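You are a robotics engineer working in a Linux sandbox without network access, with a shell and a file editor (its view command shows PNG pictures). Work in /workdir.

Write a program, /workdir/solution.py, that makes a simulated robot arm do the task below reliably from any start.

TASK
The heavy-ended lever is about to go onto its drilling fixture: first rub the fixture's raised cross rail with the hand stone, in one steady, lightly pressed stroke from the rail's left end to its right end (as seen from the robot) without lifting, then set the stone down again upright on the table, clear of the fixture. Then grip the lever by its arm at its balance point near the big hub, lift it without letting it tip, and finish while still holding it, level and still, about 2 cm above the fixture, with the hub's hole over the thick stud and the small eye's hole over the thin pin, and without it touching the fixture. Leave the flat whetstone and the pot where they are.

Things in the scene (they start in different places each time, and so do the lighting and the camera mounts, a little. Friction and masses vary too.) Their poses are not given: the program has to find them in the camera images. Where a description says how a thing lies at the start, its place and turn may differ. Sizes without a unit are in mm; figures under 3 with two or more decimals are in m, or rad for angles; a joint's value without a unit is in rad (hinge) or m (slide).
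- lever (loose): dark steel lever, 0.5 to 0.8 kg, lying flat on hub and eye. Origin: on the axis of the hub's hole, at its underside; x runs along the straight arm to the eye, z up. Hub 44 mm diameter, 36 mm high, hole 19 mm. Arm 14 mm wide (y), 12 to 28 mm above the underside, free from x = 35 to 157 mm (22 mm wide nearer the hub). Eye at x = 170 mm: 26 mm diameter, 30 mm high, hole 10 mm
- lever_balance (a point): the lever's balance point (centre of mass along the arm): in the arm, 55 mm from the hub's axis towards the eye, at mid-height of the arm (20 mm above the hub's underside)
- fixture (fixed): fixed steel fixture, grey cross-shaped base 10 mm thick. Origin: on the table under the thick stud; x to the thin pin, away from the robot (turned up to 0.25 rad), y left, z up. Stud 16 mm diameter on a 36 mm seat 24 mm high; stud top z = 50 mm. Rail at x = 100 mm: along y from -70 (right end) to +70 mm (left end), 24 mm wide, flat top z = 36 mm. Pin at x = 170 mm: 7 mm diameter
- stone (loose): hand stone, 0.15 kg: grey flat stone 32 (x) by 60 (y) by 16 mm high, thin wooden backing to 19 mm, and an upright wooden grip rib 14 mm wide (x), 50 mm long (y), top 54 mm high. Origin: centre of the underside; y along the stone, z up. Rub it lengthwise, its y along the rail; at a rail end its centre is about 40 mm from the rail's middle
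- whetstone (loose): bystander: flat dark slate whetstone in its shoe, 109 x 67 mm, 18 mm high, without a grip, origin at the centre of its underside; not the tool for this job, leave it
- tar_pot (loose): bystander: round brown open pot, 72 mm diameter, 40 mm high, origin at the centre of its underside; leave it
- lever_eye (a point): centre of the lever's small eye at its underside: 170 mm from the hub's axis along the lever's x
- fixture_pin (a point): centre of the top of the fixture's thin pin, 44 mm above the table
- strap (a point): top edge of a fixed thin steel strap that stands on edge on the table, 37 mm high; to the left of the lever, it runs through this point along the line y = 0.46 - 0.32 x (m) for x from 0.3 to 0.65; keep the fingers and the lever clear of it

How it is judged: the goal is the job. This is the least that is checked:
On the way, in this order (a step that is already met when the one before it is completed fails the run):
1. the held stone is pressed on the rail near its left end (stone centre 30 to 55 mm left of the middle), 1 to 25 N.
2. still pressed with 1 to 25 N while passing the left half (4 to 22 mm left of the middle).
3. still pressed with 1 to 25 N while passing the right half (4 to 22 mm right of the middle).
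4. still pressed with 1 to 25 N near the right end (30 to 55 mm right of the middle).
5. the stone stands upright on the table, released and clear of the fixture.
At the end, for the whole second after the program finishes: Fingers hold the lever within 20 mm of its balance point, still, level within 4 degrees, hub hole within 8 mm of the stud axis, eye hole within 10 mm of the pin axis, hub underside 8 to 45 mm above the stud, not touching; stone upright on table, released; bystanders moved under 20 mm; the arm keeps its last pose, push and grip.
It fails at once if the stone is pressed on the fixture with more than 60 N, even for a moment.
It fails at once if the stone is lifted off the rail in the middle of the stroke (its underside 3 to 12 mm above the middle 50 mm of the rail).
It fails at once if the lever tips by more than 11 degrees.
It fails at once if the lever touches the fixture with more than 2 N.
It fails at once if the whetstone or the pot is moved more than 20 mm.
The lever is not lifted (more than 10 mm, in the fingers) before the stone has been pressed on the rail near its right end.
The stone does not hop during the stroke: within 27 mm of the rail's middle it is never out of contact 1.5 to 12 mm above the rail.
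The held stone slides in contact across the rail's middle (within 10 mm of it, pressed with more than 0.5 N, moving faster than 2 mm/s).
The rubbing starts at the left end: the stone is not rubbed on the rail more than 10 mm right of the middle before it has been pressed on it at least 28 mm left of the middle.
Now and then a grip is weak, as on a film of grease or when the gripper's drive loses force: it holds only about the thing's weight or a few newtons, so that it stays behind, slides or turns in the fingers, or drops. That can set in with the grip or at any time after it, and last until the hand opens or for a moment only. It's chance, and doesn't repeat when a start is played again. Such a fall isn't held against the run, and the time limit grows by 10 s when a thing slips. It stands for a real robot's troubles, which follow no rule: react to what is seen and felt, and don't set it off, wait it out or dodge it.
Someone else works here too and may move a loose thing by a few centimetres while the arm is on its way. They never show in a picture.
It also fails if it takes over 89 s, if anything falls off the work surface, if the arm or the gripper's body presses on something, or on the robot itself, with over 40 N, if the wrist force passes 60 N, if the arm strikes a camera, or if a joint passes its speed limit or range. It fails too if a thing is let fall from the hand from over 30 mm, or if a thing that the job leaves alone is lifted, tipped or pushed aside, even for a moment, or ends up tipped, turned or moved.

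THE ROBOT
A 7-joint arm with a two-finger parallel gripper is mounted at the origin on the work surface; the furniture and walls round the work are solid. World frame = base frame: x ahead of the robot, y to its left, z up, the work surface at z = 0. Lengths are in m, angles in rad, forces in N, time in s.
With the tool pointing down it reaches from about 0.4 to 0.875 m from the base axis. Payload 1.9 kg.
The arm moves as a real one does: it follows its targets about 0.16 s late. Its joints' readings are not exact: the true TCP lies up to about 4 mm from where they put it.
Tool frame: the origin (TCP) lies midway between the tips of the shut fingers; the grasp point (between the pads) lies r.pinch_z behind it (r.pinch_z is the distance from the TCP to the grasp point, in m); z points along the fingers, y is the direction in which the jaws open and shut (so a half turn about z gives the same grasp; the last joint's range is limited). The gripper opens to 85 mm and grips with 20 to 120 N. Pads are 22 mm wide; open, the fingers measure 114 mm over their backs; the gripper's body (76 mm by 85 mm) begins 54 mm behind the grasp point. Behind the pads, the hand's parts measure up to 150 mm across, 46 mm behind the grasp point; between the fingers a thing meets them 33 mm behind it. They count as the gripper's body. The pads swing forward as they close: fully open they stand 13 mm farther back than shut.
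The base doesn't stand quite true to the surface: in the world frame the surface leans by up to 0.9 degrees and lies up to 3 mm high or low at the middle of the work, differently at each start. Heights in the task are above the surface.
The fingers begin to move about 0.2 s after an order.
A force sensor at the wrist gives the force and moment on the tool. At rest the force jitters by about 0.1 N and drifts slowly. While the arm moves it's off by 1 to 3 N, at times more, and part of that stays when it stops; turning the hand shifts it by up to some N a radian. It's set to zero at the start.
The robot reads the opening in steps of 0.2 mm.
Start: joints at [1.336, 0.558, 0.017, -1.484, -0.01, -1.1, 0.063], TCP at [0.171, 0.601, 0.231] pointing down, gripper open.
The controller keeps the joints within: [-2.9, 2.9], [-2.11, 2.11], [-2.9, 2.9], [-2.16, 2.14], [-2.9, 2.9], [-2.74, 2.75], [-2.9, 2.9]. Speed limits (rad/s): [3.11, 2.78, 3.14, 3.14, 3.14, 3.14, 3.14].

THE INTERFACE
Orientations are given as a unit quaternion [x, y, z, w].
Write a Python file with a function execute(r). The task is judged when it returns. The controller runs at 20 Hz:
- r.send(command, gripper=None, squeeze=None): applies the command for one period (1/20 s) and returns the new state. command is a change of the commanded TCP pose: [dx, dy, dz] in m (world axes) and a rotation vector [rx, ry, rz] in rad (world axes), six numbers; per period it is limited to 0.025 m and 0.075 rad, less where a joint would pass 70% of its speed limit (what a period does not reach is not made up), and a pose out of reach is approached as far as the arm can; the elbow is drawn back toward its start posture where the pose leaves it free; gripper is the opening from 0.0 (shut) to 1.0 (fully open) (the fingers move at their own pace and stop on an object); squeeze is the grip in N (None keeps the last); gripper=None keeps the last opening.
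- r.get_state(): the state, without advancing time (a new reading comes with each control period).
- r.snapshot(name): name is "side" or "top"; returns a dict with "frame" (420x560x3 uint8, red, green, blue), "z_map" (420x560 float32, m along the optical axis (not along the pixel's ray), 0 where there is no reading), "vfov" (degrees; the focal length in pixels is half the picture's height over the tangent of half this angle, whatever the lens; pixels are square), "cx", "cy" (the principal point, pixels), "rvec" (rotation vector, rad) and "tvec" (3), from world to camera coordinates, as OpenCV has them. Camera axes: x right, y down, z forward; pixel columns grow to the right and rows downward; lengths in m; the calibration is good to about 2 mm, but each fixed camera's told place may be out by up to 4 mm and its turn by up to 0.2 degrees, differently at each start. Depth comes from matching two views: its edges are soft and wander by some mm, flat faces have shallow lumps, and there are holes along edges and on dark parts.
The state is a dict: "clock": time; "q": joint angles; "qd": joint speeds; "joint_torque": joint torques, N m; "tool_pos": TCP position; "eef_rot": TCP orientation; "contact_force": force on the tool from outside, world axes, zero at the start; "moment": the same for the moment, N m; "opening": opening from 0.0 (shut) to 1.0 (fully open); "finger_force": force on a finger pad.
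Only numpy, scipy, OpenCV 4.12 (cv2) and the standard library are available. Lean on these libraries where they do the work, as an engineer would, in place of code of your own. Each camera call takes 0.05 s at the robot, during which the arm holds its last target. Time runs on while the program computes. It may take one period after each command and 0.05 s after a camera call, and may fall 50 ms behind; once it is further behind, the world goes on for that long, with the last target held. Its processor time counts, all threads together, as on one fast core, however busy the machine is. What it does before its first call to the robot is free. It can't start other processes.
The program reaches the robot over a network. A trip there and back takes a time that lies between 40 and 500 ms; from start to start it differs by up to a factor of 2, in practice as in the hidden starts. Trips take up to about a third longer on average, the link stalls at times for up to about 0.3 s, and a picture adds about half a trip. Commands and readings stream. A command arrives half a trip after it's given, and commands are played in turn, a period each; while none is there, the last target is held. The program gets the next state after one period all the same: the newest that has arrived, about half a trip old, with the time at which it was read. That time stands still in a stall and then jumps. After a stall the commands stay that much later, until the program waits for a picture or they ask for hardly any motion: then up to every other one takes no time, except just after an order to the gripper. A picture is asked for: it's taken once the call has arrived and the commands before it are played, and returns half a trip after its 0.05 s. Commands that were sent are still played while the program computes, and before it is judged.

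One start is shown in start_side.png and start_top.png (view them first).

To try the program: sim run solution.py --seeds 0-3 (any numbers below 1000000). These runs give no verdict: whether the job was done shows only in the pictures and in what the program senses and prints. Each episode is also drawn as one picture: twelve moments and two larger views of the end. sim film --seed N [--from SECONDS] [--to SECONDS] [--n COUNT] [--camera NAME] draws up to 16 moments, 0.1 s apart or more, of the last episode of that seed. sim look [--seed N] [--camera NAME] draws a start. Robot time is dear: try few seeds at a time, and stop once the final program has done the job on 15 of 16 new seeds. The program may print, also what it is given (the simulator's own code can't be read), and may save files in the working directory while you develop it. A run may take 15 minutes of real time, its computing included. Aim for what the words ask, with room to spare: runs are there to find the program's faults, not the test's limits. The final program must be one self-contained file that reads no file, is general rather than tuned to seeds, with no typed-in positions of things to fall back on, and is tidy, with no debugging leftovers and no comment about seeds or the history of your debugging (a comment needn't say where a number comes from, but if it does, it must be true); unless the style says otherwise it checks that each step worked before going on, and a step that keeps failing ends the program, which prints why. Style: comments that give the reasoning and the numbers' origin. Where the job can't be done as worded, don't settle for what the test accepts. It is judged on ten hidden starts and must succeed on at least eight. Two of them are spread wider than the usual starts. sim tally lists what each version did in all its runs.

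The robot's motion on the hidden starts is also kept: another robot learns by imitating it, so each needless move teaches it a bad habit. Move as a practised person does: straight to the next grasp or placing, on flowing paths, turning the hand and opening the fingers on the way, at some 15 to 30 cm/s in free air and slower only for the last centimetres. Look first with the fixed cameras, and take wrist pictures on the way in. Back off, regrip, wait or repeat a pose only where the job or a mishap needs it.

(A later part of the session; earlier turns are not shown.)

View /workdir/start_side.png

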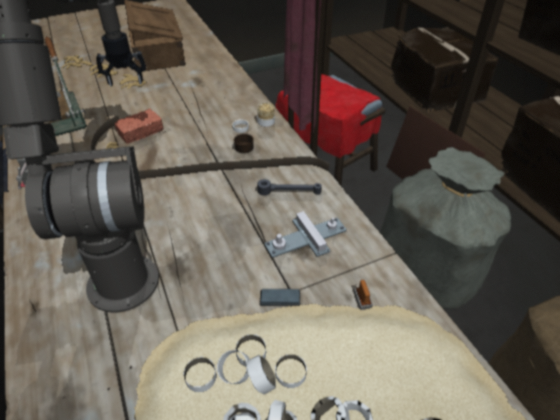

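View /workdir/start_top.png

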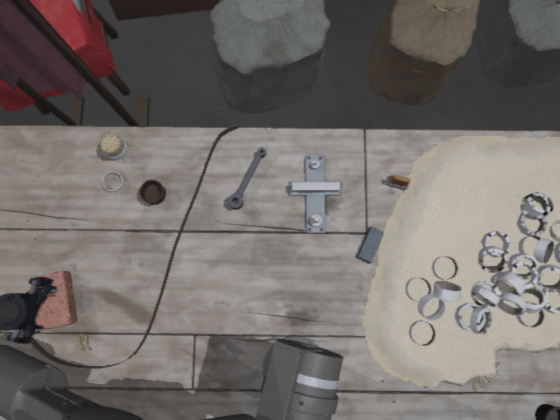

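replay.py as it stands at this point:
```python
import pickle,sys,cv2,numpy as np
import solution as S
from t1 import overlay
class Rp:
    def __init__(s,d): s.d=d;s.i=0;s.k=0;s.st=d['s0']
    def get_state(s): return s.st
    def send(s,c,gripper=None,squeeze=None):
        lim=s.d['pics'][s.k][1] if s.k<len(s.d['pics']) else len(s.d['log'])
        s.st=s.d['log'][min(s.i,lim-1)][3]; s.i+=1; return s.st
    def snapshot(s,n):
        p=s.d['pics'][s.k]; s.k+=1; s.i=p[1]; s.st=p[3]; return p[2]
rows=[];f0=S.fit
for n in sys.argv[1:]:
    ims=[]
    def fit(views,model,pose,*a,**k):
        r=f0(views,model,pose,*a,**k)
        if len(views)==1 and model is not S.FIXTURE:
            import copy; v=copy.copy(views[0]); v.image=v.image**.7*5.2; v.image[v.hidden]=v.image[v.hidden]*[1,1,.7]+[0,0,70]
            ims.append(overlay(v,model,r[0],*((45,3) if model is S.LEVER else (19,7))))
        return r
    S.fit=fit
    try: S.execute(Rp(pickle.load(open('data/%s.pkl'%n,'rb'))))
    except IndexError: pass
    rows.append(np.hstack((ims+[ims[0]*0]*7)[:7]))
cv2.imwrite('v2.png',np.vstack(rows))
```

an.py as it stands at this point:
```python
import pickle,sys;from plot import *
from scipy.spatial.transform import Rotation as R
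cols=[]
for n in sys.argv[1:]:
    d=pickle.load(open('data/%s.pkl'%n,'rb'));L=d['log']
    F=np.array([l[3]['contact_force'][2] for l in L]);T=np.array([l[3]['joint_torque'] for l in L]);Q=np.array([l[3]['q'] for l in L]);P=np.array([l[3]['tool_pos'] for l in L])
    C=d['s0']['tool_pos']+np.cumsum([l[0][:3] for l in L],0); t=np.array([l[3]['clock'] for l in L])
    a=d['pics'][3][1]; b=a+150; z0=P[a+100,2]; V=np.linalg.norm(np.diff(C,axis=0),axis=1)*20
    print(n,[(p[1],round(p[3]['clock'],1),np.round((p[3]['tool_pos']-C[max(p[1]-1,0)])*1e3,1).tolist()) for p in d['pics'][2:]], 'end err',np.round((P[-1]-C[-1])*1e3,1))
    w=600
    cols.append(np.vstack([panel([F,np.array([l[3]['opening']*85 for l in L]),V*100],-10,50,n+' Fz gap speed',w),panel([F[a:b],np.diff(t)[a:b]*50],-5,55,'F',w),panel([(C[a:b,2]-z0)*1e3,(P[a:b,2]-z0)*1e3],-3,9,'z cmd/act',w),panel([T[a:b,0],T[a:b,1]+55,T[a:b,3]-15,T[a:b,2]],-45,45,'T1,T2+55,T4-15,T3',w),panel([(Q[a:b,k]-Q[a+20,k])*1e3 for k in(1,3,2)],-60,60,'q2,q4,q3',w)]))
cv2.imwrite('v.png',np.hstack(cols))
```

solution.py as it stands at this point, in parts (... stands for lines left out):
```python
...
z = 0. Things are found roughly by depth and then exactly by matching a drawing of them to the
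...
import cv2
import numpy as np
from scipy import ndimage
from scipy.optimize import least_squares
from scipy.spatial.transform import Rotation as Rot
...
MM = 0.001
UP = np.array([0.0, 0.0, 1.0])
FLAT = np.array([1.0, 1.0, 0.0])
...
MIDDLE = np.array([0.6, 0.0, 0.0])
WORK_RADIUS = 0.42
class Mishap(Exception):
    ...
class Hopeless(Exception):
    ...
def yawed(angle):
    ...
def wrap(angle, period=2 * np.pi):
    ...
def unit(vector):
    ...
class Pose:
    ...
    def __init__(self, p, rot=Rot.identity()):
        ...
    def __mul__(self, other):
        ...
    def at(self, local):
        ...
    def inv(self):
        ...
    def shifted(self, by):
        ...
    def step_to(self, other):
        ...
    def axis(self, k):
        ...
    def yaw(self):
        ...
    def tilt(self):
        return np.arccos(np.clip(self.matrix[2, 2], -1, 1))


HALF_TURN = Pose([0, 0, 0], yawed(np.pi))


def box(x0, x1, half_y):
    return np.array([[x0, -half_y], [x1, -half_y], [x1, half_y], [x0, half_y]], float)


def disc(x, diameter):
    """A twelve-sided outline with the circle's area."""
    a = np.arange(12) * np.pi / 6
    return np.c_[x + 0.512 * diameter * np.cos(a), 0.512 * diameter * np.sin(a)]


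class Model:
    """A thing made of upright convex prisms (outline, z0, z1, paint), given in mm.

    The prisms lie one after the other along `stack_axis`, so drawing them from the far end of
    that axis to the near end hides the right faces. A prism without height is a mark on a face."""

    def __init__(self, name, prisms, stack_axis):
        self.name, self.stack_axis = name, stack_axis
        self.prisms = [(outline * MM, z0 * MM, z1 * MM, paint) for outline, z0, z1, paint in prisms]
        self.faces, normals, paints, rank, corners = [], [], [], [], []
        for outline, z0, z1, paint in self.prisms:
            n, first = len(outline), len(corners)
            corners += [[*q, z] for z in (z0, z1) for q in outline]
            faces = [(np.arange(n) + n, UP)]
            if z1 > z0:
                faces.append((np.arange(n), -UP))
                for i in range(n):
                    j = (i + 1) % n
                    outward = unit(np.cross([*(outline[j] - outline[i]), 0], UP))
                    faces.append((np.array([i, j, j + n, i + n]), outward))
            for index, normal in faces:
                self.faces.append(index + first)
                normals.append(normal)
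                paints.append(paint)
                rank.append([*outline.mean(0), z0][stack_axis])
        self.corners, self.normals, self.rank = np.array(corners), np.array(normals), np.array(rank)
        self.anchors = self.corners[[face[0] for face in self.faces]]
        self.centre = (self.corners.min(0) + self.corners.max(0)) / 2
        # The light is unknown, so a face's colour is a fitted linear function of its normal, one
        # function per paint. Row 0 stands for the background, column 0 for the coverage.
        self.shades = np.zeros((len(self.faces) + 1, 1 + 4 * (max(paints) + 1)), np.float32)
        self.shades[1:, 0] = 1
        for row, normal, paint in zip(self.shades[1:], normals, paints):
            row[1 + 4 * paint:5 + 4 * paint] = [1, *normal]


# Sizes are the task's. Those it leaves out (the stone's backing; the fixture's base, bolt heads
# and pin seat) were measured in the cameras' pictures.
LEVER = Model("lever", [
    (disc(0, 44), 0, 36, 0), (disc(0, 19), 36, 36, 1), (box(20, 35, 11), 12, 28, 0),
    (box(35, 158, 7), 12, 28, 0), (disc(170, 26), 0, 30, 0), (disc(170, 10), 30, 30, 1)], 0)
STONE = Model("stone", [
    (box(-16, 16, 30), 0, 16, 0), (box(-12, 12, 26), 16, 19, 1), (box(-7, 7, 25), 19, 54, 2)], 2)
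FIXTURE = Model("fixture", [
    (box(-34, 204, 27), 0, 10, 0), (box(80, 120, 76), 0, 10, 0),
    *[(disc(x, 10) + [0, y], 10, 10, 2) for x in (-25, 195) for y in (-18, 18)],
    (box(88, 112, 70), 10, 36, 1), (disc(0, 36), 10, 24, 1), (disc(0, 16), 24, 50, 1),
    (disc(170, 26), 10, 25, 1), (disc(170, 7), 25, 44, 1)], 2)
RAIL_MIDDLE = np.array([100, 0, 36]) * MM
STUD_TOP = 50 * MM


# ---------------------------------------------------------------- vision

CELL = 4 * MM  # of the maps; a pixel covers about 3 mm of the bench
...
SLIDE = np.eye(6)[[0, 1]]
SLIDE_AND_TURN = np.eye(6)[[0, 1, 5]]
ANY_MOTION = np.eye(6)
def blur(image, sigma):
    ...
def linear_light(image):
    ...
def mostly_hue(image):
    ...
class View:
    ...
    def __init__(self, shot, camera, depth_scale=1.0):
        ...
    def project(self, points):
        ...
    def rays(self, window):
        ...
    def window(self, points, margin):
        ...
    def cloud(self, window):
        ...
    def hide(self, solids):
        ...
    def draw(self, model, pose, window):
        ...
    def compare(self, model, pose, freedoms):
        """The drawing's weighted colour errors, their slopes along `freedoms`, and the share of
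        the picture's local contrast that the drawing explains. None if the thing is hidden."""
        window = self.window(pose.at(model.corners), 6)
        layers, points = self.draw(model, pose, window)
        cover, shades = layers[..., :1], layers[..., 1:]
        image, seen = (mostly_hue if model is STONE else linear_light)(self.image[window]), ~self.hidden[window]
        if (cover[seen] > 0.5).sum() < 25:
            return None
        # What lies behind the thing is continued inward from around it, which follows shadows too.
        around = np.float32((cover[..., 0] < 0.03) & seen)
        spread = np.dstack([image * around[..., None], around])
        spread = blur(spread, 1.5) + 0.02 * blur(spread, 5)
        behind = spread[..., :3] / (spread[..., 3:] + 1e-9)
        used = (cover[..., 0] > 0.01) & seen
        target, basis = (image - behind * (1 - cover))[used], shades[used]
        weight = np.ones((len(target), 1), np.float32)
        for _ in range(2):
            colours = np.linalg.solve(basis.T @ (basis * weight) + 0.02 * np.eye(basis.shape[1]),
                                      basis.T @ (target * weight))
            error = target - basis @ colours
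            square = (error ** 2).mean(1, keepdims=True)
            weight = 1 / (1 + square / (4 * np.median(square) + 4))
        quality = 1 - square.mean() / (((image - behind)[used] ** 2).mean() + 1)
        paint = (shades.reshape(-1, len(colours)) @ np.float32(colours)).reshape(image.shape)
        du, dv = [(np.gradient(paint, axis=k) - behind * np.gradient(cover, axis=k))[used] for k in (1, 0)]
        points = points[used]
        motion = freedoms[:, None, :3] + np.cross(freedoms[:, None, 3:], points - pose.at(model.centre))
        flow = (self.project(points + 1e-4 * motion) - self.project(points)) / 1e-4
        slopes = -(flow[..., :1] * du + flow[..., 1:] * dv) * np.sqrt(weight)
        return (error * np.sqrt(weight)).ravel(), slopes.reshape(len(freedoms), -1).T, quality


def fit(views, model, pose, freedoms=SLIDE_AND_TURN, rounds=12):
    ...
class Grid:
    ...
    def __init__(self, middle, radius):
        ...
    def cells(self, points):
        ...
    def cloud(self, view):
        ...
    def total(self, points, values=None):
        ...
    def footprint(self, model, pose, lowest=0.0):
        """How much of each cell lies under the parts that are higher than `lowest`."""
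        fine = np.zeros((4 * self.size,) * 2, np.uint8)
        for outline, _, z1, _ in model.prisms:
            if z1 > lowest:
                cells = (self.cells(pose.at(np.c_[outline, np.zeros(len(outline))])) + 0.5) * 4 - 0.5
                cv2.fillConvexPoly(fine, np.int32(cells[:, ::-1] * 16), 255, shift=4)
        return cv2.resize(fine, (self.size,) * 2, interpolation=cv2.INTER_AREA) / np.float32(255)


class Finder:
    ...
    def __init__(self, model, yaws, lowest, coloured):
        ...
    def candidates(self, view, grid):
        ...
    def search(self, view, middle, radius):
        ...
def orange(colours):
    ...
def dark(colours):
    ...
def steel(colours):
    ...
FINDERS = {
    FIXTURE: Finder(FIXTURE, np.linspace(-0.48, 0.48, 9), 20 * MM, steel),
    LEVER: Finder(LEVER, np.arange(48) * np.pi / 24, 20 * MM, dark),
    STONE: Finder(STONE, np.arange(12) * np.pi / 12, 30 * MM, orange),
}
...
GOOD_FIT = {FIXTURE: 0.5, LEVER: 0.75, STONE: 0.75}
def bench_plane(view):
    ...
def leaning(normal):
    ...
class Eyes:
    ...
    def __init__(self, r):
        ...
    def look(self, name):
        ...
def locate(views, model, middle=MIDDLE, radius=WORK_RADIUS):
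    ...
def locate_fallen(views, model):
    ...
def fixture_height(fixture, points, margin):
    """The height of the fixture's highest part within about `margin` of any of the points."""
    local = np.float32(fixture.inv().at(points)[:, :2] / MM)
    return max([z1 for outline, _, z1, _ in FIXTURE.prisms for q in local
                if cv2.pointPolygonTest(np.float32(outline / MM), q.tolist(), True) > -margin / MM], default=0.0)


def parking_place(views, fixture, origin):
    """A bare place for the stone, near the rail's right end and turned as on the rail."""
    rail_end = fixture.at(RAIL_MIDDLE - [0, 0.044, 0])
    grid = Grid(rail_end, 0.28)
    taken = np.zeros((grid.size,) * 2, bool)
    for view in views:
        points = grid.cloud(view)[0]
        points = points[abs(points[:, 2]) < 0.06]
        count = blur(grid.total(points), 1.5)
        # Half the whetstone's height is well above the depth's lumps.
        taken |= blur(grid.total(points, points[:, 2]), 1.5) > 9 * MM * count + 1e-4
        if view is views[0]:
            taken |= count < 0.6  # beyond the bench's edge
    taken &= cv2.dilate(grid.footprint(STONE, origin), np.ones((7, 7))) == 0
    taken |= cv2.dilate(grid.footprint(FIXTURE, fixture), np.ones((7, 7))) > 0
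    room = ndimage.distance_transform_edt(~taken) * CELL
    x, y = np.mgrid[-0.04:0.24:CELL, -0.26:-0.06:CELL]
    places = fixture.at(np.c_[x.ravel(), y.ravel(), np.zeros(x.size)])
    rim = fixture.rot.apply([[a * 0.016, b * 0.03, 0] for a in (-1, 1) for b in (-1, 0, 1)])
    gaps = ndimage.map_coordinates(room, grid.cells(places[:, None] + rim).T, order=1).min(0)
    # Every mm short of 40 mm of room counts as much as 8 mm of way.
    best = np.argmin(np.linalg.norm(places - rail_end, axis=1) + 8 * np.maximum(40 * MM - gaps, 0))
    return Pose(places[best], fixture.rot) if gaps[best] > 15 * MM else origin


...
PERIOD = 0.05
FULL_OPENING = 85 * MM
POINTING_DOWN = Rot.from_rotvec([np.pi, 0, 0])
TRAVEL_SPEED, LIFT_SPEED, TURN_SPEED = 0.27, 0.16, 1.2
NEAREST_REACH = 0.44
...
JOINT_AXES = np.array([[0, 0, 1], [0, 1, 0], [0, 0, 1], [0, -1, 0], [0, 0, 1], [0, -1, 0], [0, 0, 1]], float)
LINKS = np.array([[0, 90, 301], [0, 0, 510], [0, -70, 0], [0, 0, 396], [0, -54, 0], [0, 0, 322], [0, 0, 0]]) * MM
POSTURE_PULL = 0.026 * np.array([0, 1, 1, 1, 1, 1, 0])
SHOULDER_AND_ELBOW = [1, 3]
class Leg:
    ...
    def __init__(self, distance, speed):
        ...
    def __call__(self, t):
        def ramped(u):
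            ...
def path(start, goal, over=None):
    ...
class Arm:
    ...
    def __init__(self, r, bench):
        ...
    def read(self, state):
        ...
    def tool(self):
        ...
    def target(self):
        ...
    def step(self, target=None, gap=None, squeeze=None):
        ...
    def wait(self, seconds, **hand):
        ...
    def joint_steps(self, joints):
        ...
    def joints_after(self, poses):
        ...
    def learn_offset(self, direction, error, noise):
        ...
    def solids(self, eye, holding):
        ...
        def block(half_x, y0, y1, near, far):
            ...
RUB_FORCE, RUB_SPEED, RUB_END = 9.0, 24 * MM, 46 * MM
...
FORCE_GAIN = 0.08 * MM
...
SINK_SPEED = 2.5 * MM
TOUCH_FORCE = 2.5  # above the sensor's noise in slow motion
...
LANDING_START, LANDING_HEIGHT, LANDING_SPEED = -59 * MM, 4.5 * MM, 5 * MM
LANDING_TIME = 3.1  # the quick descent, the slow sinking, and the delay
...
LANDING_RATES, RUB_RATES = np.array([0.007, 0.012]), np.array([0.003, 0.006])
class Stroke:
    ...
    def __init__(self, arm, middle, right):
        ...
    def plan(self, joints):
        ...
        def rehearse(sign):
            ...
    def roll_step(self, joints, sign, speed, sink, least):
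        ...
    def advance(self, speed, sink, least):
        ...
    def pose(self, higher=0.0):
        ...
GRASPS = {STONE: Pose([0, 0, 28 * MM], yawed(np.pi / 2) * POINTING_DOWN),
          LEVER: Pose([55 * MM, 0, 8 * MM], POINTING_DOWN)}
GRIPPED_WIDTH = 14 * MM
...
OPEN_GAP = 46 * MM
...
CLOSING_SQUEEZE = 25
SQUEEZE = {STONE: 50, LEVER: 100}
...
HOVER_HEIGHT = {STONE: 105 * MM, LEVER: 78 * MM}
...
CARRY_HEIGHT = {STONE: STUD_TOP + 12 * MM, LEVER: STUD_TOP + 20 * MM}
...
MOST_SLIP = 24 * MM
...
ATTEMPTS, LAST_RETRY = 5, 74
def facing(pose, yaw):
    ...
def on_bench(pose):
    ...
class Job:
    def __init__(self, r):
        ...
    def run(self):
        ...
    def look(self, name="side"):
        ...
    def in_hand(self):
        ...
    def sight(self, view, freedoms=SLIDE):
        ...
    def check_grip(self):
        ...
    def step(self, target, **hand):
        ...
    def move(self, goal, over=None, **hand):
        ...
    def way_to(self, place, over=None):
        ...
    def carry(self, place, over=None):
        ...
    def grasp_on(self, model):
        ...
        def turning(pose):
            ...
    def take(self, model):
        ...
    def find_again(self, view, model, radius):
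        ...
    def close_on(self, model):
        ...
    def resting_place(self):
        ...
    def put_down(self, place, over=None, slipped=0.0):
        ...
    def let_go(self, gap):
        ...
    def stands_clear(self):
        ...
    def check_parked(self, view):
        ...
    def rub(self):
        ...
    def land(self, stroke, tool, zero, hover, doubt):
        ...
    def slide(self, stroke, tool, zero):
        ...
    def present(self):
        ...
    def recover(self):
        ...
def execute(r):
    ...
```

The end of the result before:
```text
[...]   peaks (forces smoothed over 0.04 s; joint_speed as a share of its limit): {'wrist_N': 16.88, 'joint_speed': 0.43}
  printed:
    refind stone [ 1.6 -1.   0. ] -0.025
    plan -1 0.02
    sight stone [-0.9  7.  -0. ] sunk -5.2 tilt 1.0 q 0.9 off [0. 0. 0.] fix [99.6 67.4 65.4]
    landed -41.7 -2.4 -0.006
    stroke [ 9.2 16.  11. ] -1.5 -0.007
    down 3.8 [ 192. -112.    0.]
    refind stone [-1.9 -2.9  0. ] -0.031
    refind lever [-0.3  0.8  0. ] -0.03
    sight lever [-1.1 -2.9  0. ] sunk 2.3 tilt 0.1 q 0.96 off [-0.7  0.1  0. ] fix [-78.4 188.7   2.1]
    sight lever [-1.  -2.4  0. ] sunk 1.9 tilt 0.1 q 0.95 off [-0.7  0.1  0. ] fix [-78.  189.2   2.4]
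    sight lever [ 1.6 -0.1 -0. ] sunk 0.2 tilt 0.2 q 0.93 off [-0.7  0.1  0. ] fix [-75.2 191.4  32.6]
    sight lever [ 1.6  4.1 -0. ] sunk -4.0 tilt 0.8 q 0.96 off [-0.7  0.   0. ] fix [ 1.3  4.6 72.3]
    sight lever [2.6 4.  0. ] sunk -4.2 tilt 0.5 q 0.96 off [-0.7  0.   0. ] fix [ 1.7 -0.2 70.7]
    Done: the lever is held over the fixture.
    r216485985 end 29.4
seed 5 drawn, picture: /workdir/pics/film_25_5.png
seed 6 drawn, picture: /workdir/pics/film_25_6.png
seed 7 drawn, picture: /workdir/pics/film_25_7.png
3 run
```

```bash
cd /workdir; cat > t6.py <<'E'
import pickle,sys,cv2,numpy as np,types,io,contextlib
src=open('solution.py').read()
src=src.replace("used = (cover[..., 0] > 0.01) & seen","used = (cover[..., 0] > 0.01) & seen\n        if MODE[0]:\n            sh=np.roll(cover[...,0],-2*MODE[0],0); used&=(sh>0.9)")
S=types.ModuleType('S');S.MODE=[0];exec(src,S.__dict__)
exec(open('replay.py').read().split('rows=[]')[0].replace('import solution as S',''))
f0=S.fit
for n in sys.argv[1:]:
    out=[]
    def fit(views,model,pose,*a,**k):
        r=f0(views,model,pose,*a,**k)
        if len(views)==1 and model is not S.STONE and views[0].camera.p[1]<-.5:
            d=[]
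            for m in (1,-1):
                S.MODE[0]=m; p=f0(views,model,r[0],S.SLIDE)[0]; S.MODE[0]=0
                d.append((p.p-r[0].p)@S.unit((p.p-views[0].camera.p)*S.FLAT)*1e3)
            out.append('%s z%d %.1f/%.1f'%(model.name[:3],r[0].p[2]*1e3,*d))
        return r
    S.fit=fit
    with contextlib.redirect_stdout(io.StringIO()):
        try: S.execute(Rp(pickle.load(open('data/%s.pkl'%n,'rb'))))
        except IndexError: pass
    print(n,' | '.join(out))
E
python3 t6.py r216421898 r216483277 r216482727 r216485985; python3 an.py r216421898 r216482727 r216485985;  python3 replay.py r216421898 r216483277 r216482727 r216485985 >/dev/null
```

View /workdir/v.png

View /workdir/v2.png

```text
r216421898 fix z0 0.3/0.1 | lev z0 0.1/-10.2 | lev z1 0.1/1.3 | lev z2 0.1/0.7 | lev z32 -4.4/0.2 | lev z70 -2.8/0.2
r216483277 fix z0 0.1/0.0 | lev z0 -0.0/-0.0 | lev z2 -0.2/0.4 | lev z2 -0.1/0.6 | lev z32 -4.3/0.2 | lev z71 -3.9/0.2
r216482727 fix z0 0.3/0.1 | lev z0 -1.1/2.2 | lev z0 -1.7/1.3 | lev z0 -1.1/4.1 | lev z32 -4.1/0.5 | lev z72 -1.5/2.7
r216485985 fix z0 0.5/0.1 | lev z0 -0.3/-1.1 | lev z2 -0.8/2.9 | lev z2 -1.5/2.2 | lev z32 -5.8/0.4 | lev z72 -5.9/0.2 | lev z70 -5.8/0.1
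r216421898 [(77, 4.9, [-1.2, 1.4, 2.0]), (155, 9.1, [2.1, -0.0, 3.1]), (394, 21.4, [-0.0, -2.9, 4.2]), (423, 23.2, [-0.1, 0.5, 0.7]), (431, 23.9, [0.2, 0.4, 1.0]), (450, 25.2, [-1.0, 0.2, 0.9]), (487, 27.4, [0.7, 0.7, 1.7])] end err [1.2 1.1 2.2]
r216482727 [(87, 5.5, [-1.8, 1.0, 2.3]), (158, 9.4, [1.1, 0.3, 2.0]), (400, 21.9, [0.2, 1.4, 1.1]), (430, 23.8, [-1.1, 0.2, -0.1]), (438, 24.4, [0.1, 0.3, 0.8]), (457, 25.7, [0.6, 0.3, 2.0]), (498, 28.1, [0.7, -2.3, 3.3])] end err [4.1 2.4 3.6]
r216485985 [(77, 5.0, [-2.3, 1.9, 1.6]), (148, 8.8, [0.5, 1.2, 3.4]), (413, 22.4, [5.1, -0.8, 4.5]), (443, 24.2, [-0.0, 0.4, 0.7]), (451, 24.9, [0.2, 0.4, 1.0]), (470, 26.1, [0.0, 1.2, 1.4]), (508, 28.4, [-0.2, 0.6, 1.1]), (523, 29.4, [0.5, 0.4, -0.0])] end err [2.4 0.5 0.9]
```

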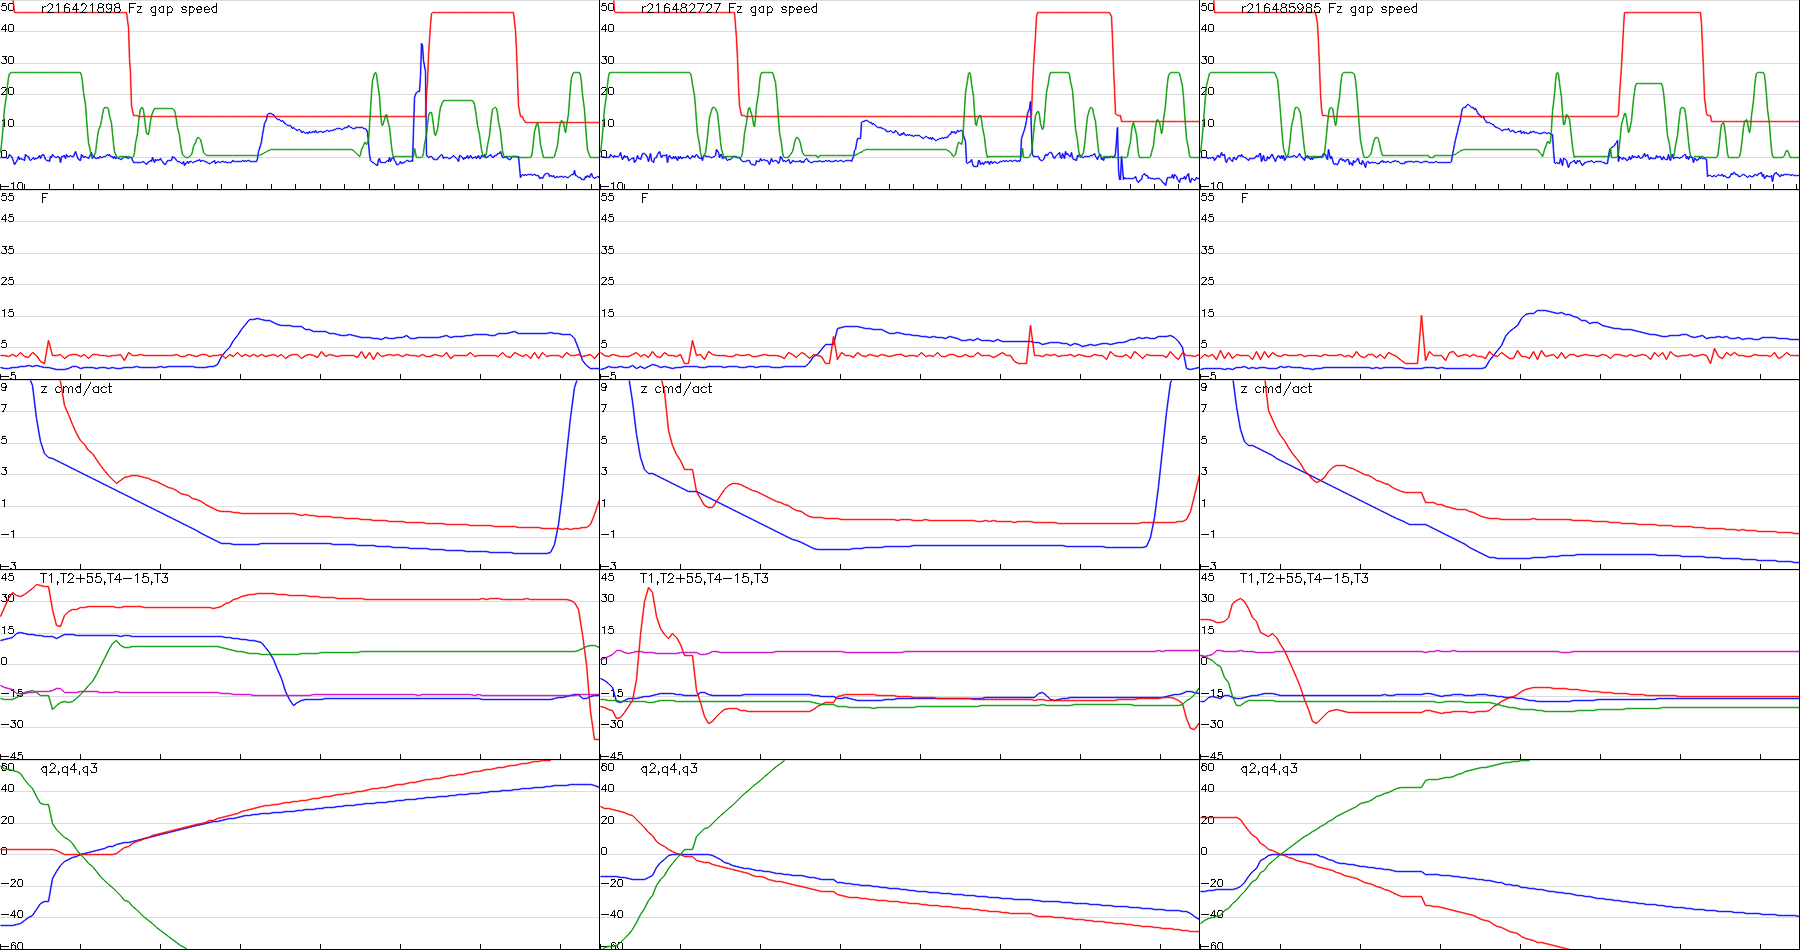

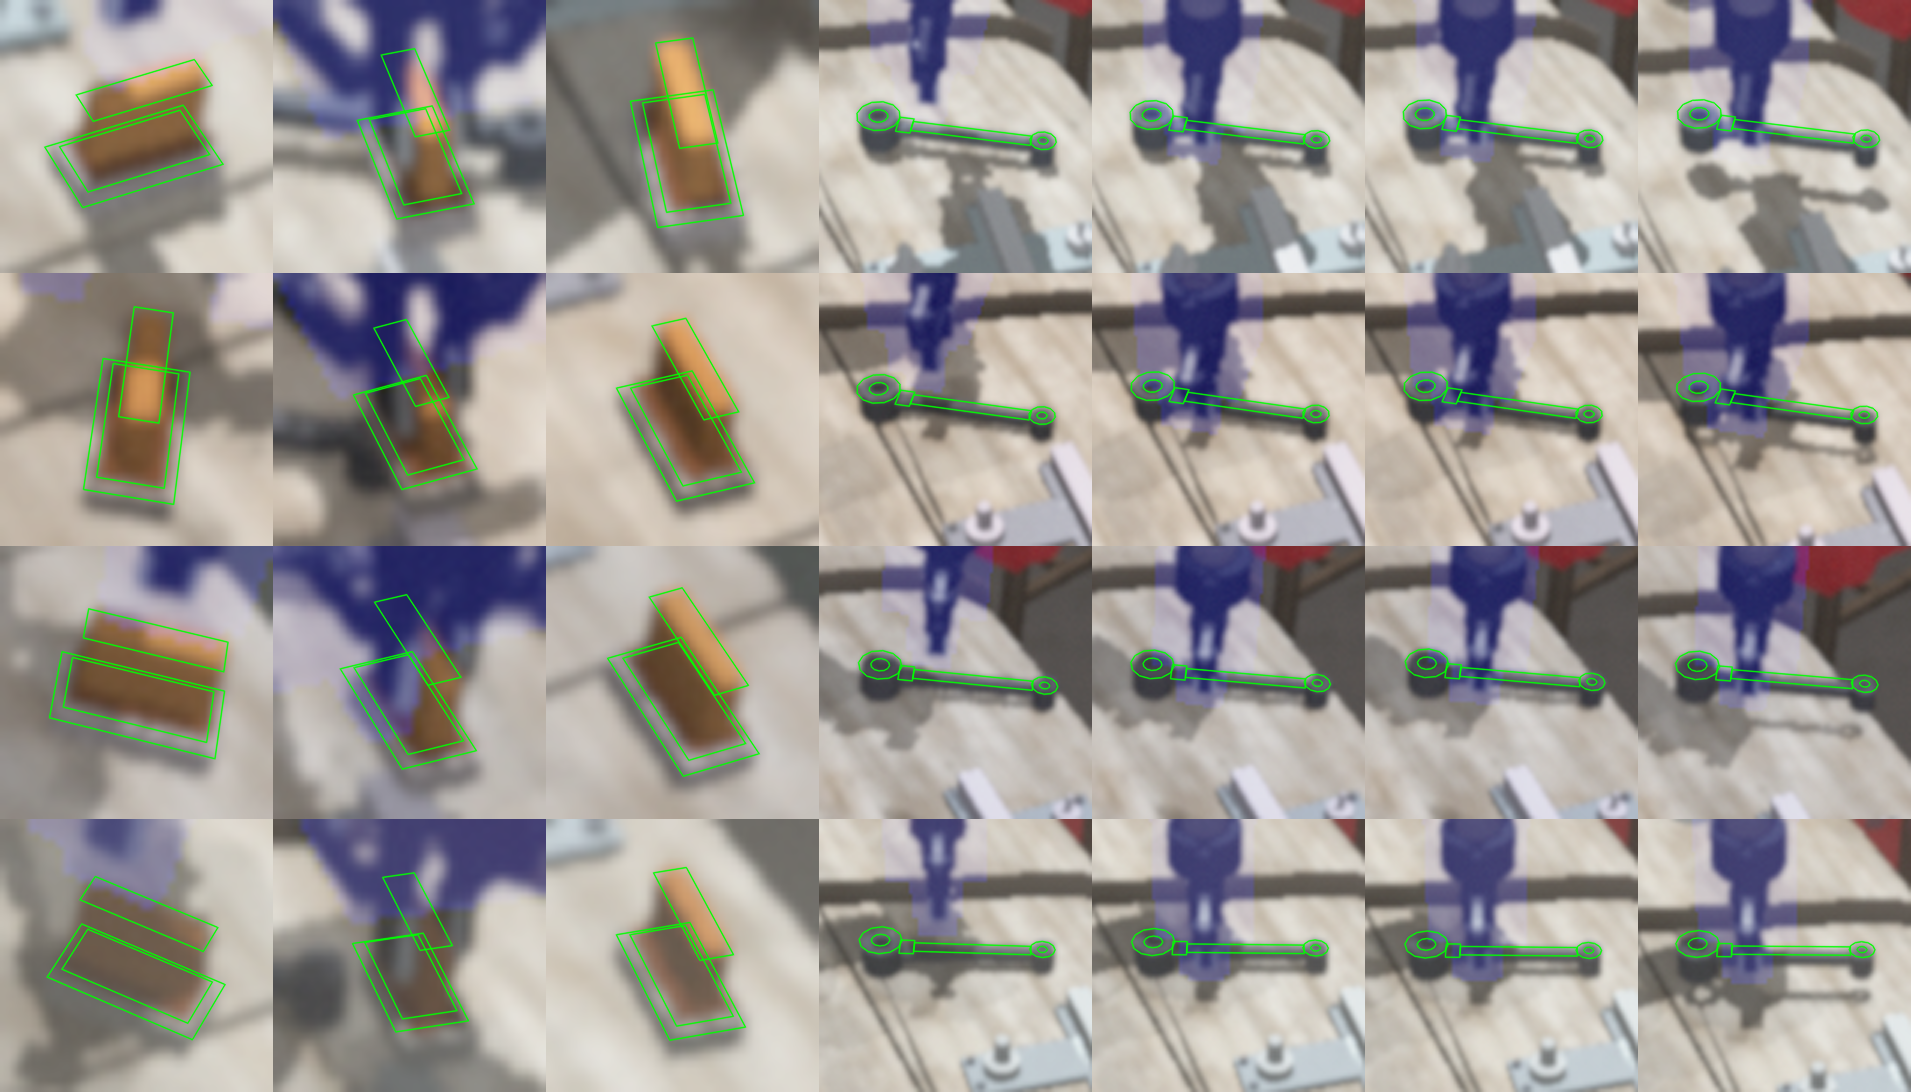

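```bash
cd /workdir; python3 - <<'E'
s=open('solution.py').read()
a=s.index("def box(x0");b=s.index("        self.anchors =")
s=s[:a]+'''def upright(outline, z0, z1):
    return np.array([[[*q, z] for q in outline] for z in (z0, z1)], float)


def box(x0, x1, half_y, z0, z1):
    return upright([[x0, -half_y], [x1, -half_y], [x1, half_y], [x0, half_y]], z0, z1)


def ring(width, height):
    """A twelve-sided outline with the ellipse's area."""
    a = np.arange(12) * np.pi / 6
    return 0.512 * np.c_[width * np.cos(a), height * np.sin(a)]


def cylinder(x, y, diameter, z0, z1):
    return upright(ring(diameter, diameter) + [x, y], z0, z1)


def oval_bar(x0, x1, width, z0, z1):
    return np.roll(upright(ring(width, z1 - z0) + [0, (z0 + z1) / 2], x0, x1), 1, axis=-1)


class Model:
    """A thing made of convex prisms, each given by its two ends (in mm) and the number of its paint.

    The prisms lie one after the other along `stack_axis`, so drawing them from the far end of
    that axis to the near end hides the right faces. A prism without height is a mark on a face."""

    def __init__(self, name, prisms, stack_axis):
        self.name, self.stack_axis = name, stack_axis
        self.prisms = [ends.reshape(-1, 3) * MM for ends, _ in prisms]
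        self.corners = np.vstack(self.prisms)
        self.faces, normals, paints, rank, first = [], [], [], [], 0
        for corners, (ends, paint) in zip(self.prisms, prisms):
            n = len(corners) // 2
            faces = [np.arange(n) + n]
            if np.any(ends[0] != ends[1]):
                faces += [np.arange(n)[::-1], *(np.array([i, (i + 1) % n, (i + 1) % n + n, i + n]) for i in range(n))]
            for face in faces:
                self.faces.append(face + first)
                normals.append(unit(np.cross(*np.diff(corners[face[:3]], axis=0))))
                paints.append(paint)
                rank.append(corners[:n, stack_axis].mean())
            first += 2 * n
        self.normals, self.rank = np.array(normals), np.array(rank)
'''+s[b:]
a=s.index("LEVER = Model(");b=s.index("RAIL_MIDDLE =")
s=s[:a]+'''LEVER = Model("lever", [
    (cylinder(0, 0, 44, 0, 36), 0), (cylinder(0, 0, 19, 36, 36), 1), (oval_bar(20, 35, 22, 12, 28), 0),
    (oval_bar(35, 158, 14, 12, 28), 0), (cylinder(170, 0, 26, 0, 30), 0), (cylinder(170, 0, 10, 30, 30), 1)], 0)
STONE = Model("stone", [
    (box(-16, 16, 30, 0, 16), 0), (box(-12, 12, 26, 16, 19), 1), (box(-7, 7, 25, 19, 54), 2)], 2)
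FIXTURE = Model("fixture", [
    (box(-34, 204, 27, 0, 10), 0), (box(80, 120, 76, 0, 10), 0),
    *[(cylinder(x, y, 10, 10, 10), 2) for x in (-25, 195) for y in (-18, 18)],
    (box(88, 112, 70, 10, 36), 1), (cylinder(0, 0, 36, 10, 24), 1), (cylinder(0, 0, 16, 24, 50), 1),
    (cylinder(170, 0, 26, 10, 25), 1), (cylinder(170, 0, 7, 25, 44), 1)], 2)
'''+s[b:]
s=s.replace('''        for outline, _, z1, _ in model.prisms:
            if z1 > lowest:
                cells = (self.cells(pose.at(np.c_[outline, np.zeros(len(outline))])) + 0.5) * 4 - 0.5
                cv2.fillConvexPoly(fine, np.int32(cells[:, ::-1] * 16), 255, shift=4)
''','''        for corners in model.prisms:
            if corners[:, 2].max() > lowest:
                cells = (self.cells(pose.at(corners)) + 0.5) * 4 - 0.5
                cv2.fillConvexPoly(fine, cv2.convexHull(np.int32(np.round(cells[:, ::-1] * 16))), 255, shift=4)
''')
a=s.index("    local = np.float32(fixture.inv()");b=s.index("def parking_place")
s=s[:a]+'''    local = fixture.inv().at(points)[:, :2]
    near = [corners for corners in FIXTURE.prisms
            if np.any(np.all((local > corners.min(0)[:2] - margin) & (local < corners.max(0)[:2] + margin), axis=1))]
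    return max((corners[:, 2].max() for corners in near), default=0.0)


'''+s[b:]
open('solution.py','w').write(s)
E
cat > t7.py <<'E'
import pickle,sys,cv2,numpy as np,types,io,contextlib
src=open('solution.py').read()
src=src.replace("used = (cover[..., 0] > 0.01) & seen","used = (cover[..., 0] > 0.01) & seen\n        if MODE[0]:\n            sh=np.roll(cover[...,0],-2*MODE[0],0); used&=(sh>0.9)")
S=types.ModuleType('S');S.MODE=[0];exec(src,S.__dict__)
exec(open('replay.py').read().split('rows=[]')[0].replace('import solution as S',''))
f0=S.fit;cases=[]
for n in 'r216421898 r216483277 r216482727 r216485985'.split():
    def fit(views,model,pose,*a,**k):
        r=f0(views,model,pose,*a,**k)
        if len(views)==1 and model is S.LEVER and r[0].p[2]>.02: cases.append((views,r[0]))
        return r
    S.fit=fit
    with contextlib.redirect_stdout(io.StringIO()) as o:
        try: S.execute(Rp(pickle.load(open('data/%s.pkl'%n,'rb'))))
        except IndexError: pass
    print('\n'.join(l for l in o.getvalue().split('\n') if 'sight lever' in l))
def mk(P):
    hd,hc,ed,ec,aw,ah,nw,nh,ho=P
    return S.Model('lever',[(S.cylinder(0,0,hd,hc,36-hc),0),(S.cylinder(0,0,ho,36-hc,36-hc),1),(S.oval_bar(20,35,nw,20-nh/2,20+nh/2),0),(S.oval_bar(35,158,aw,20-ah/2,20+ah/2),0),(S.cylinder(170,0,ed,ec,30-ec),0),(S.cylinder(170,0,10,30-ec,30-ec),1)],0)
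def ev(P,rep=False):
    m=mk(P);r=[f0(v,m,p,S.SLIDE_AND_TURN,4) for v,p in cases]
    if rep:
        for mode in (1,-1):
            S.MODE[0]=mode;print(np.round([(f0(v,m,p,S.SLIDE)[0].p-p.p)@S.unit((p.p-v[0].camera.p)*S.FLAT)*1e3 for (v,_),(p,_) in zip(cases,r)],1))
        S.MODE[0]=0
    return np.mean([np.log(1-q) for _,q in r])
P=[44,0,26,0,14,16,22,16,19];best=ev(P,True);print(best)
for it in range(4):
    for k in range(len(P)):
        for d in (1,-1):
            Q=list(P);Q[k]+=d*(.5 if k in(1,3) else 1);e=ev(Q)
            if e<best: best,P=e,Q;break
    print(P,best)
ev(P,True)
E
export OMP_NUM_THREADS=1 OPENBLAS_NUM_THREADS=1; python3 t7.py
```

```text
sight lever [-0.5  2.2  0. ] sunk -2.1 tilt 0.0 q 0.97 off [ 0.8 -0.2  0. ] fix [ 18.7 201.6   1.7]
sight lever [-0.7  3.  -0. ] sunk -2.8 tilt 0.0 q 0.97 off [ 0.8 -0.2  0. ] fix [ 19.2 202.3   2. ]
sight lever [-0.3  1.6  0. ] sunk -1.4 tilt 0.2 q 0.97 off [ 0.8 -0.2  0. ] fix [ 17.8 200.5  32.1]
sight lever [-0.7 -0.1  0. ] sunk 0.2 tilt 0.3 q 0.98 off [1.2 1.2 0. ] fix [-1.3 -2.4 70.4]
sight lever [-0.6  0.2 -0. ] sunk -0.4 tilt 0.0 q 0.97 off [-3.4  0.4  0. ] fix [-47.2 209.3   2.5]
sight lever [-0.5 -0.   0. ] sunk -0.1 tilt 0.0 q 0.97 off [-3.4  0.4  0. ] fix [-47.2 208.9   2.7]
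sight lever [ 0.2 -3.5 -0. ] sunk 2.9 tilt 0.2 q 0.97 off [-3.4  0.4  0. ] fix [-50.2 204.9  32.6]
sight lever [-0.5  2.5  0. ] sunk -2.3 tilt 1.4 q 0.96 off [-4.2 -2.8  0. ] fix [-2.1  0.3 72.5]
sight lever [-0.1 -0.1 -0. ] sunk 0.0 tilt 0.0 q 0.97 off [ 1.1 -0.1  0. ] fix [7.820e+01 2.407e+02 1.000e-01]
sight lever [ 0.7  0.4 -0. ] sunk -0.3 tilt 0.0 q 0.97 off [ 1.1 -0.1  0. ] fix [ 80.3 240.9   1. ]
sight lever [ 1.4 -2.  -0. ] sunk 1.8 tilt 0.1 q 0.97 off [ 1.1 -0.1  0. ] fix [ 80.3 238.6  32.1]
sight lever [0.9 1.7 0. ] sunk -2.1 tilt 0.2 q 0.97 off [ 0.7 -1.8  0. ] fix [ 0.6 -3.2 72.4]
sight lever [-0.4 -0.3  0. ] sunk 0.3 tilt 0.1 q 0.96 off [-0.7  0.1  0. ] fix [-77.1 191.    2.1]
sight lever [-0.5 -0.6  0. ] sunk 0.5 tilt 0.1 q 0.96 off [-0.7  0.1  0. ] fix [-77.1 190.8   2.4]
sight lever [ 1.1 -1.8 -0. ] sunk 1.5 tilt 0.2 q 0.97 off [-0.7  0.1  0. ] fix [-76.1 189.9  32.6]
sight lever [ 1.1  1.6 -0. ] sunk -1.7 tilt 0.3 q 0.96 off [-1.  -1.4  0. ] fix [ 0.4  0.7 71.5]
[ 0.5  0.1  2.  -0.2  2.  -0.2 -0.1 -0.1]
[-0.   0.  -0.3 -0.2 -0.4  0.2 -1.2 -0.2]
-3.4410861890749675
[43, 0.5, 25, 0.5, 15, 17, 23, 16, 20] -4.07810048316248
[42, 1.0, 24, 1.0, 16, 18, 23, 16, 20] -4.4530136646502605
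[42, 1.0, 24, 1.5, 17, 18, 22, 16, 21] -4.5044418477610115
[42, 1.0, 25, 2.0, 17, 18, 22, 17, 22] -4.54263928383655
[ 0.1  0.6  0.1  0.1 -0.   0.3 -1.  -0.4]
[ 0.4 -0.   0.1 -0.  -0.   0.   0.2  0.2]
```

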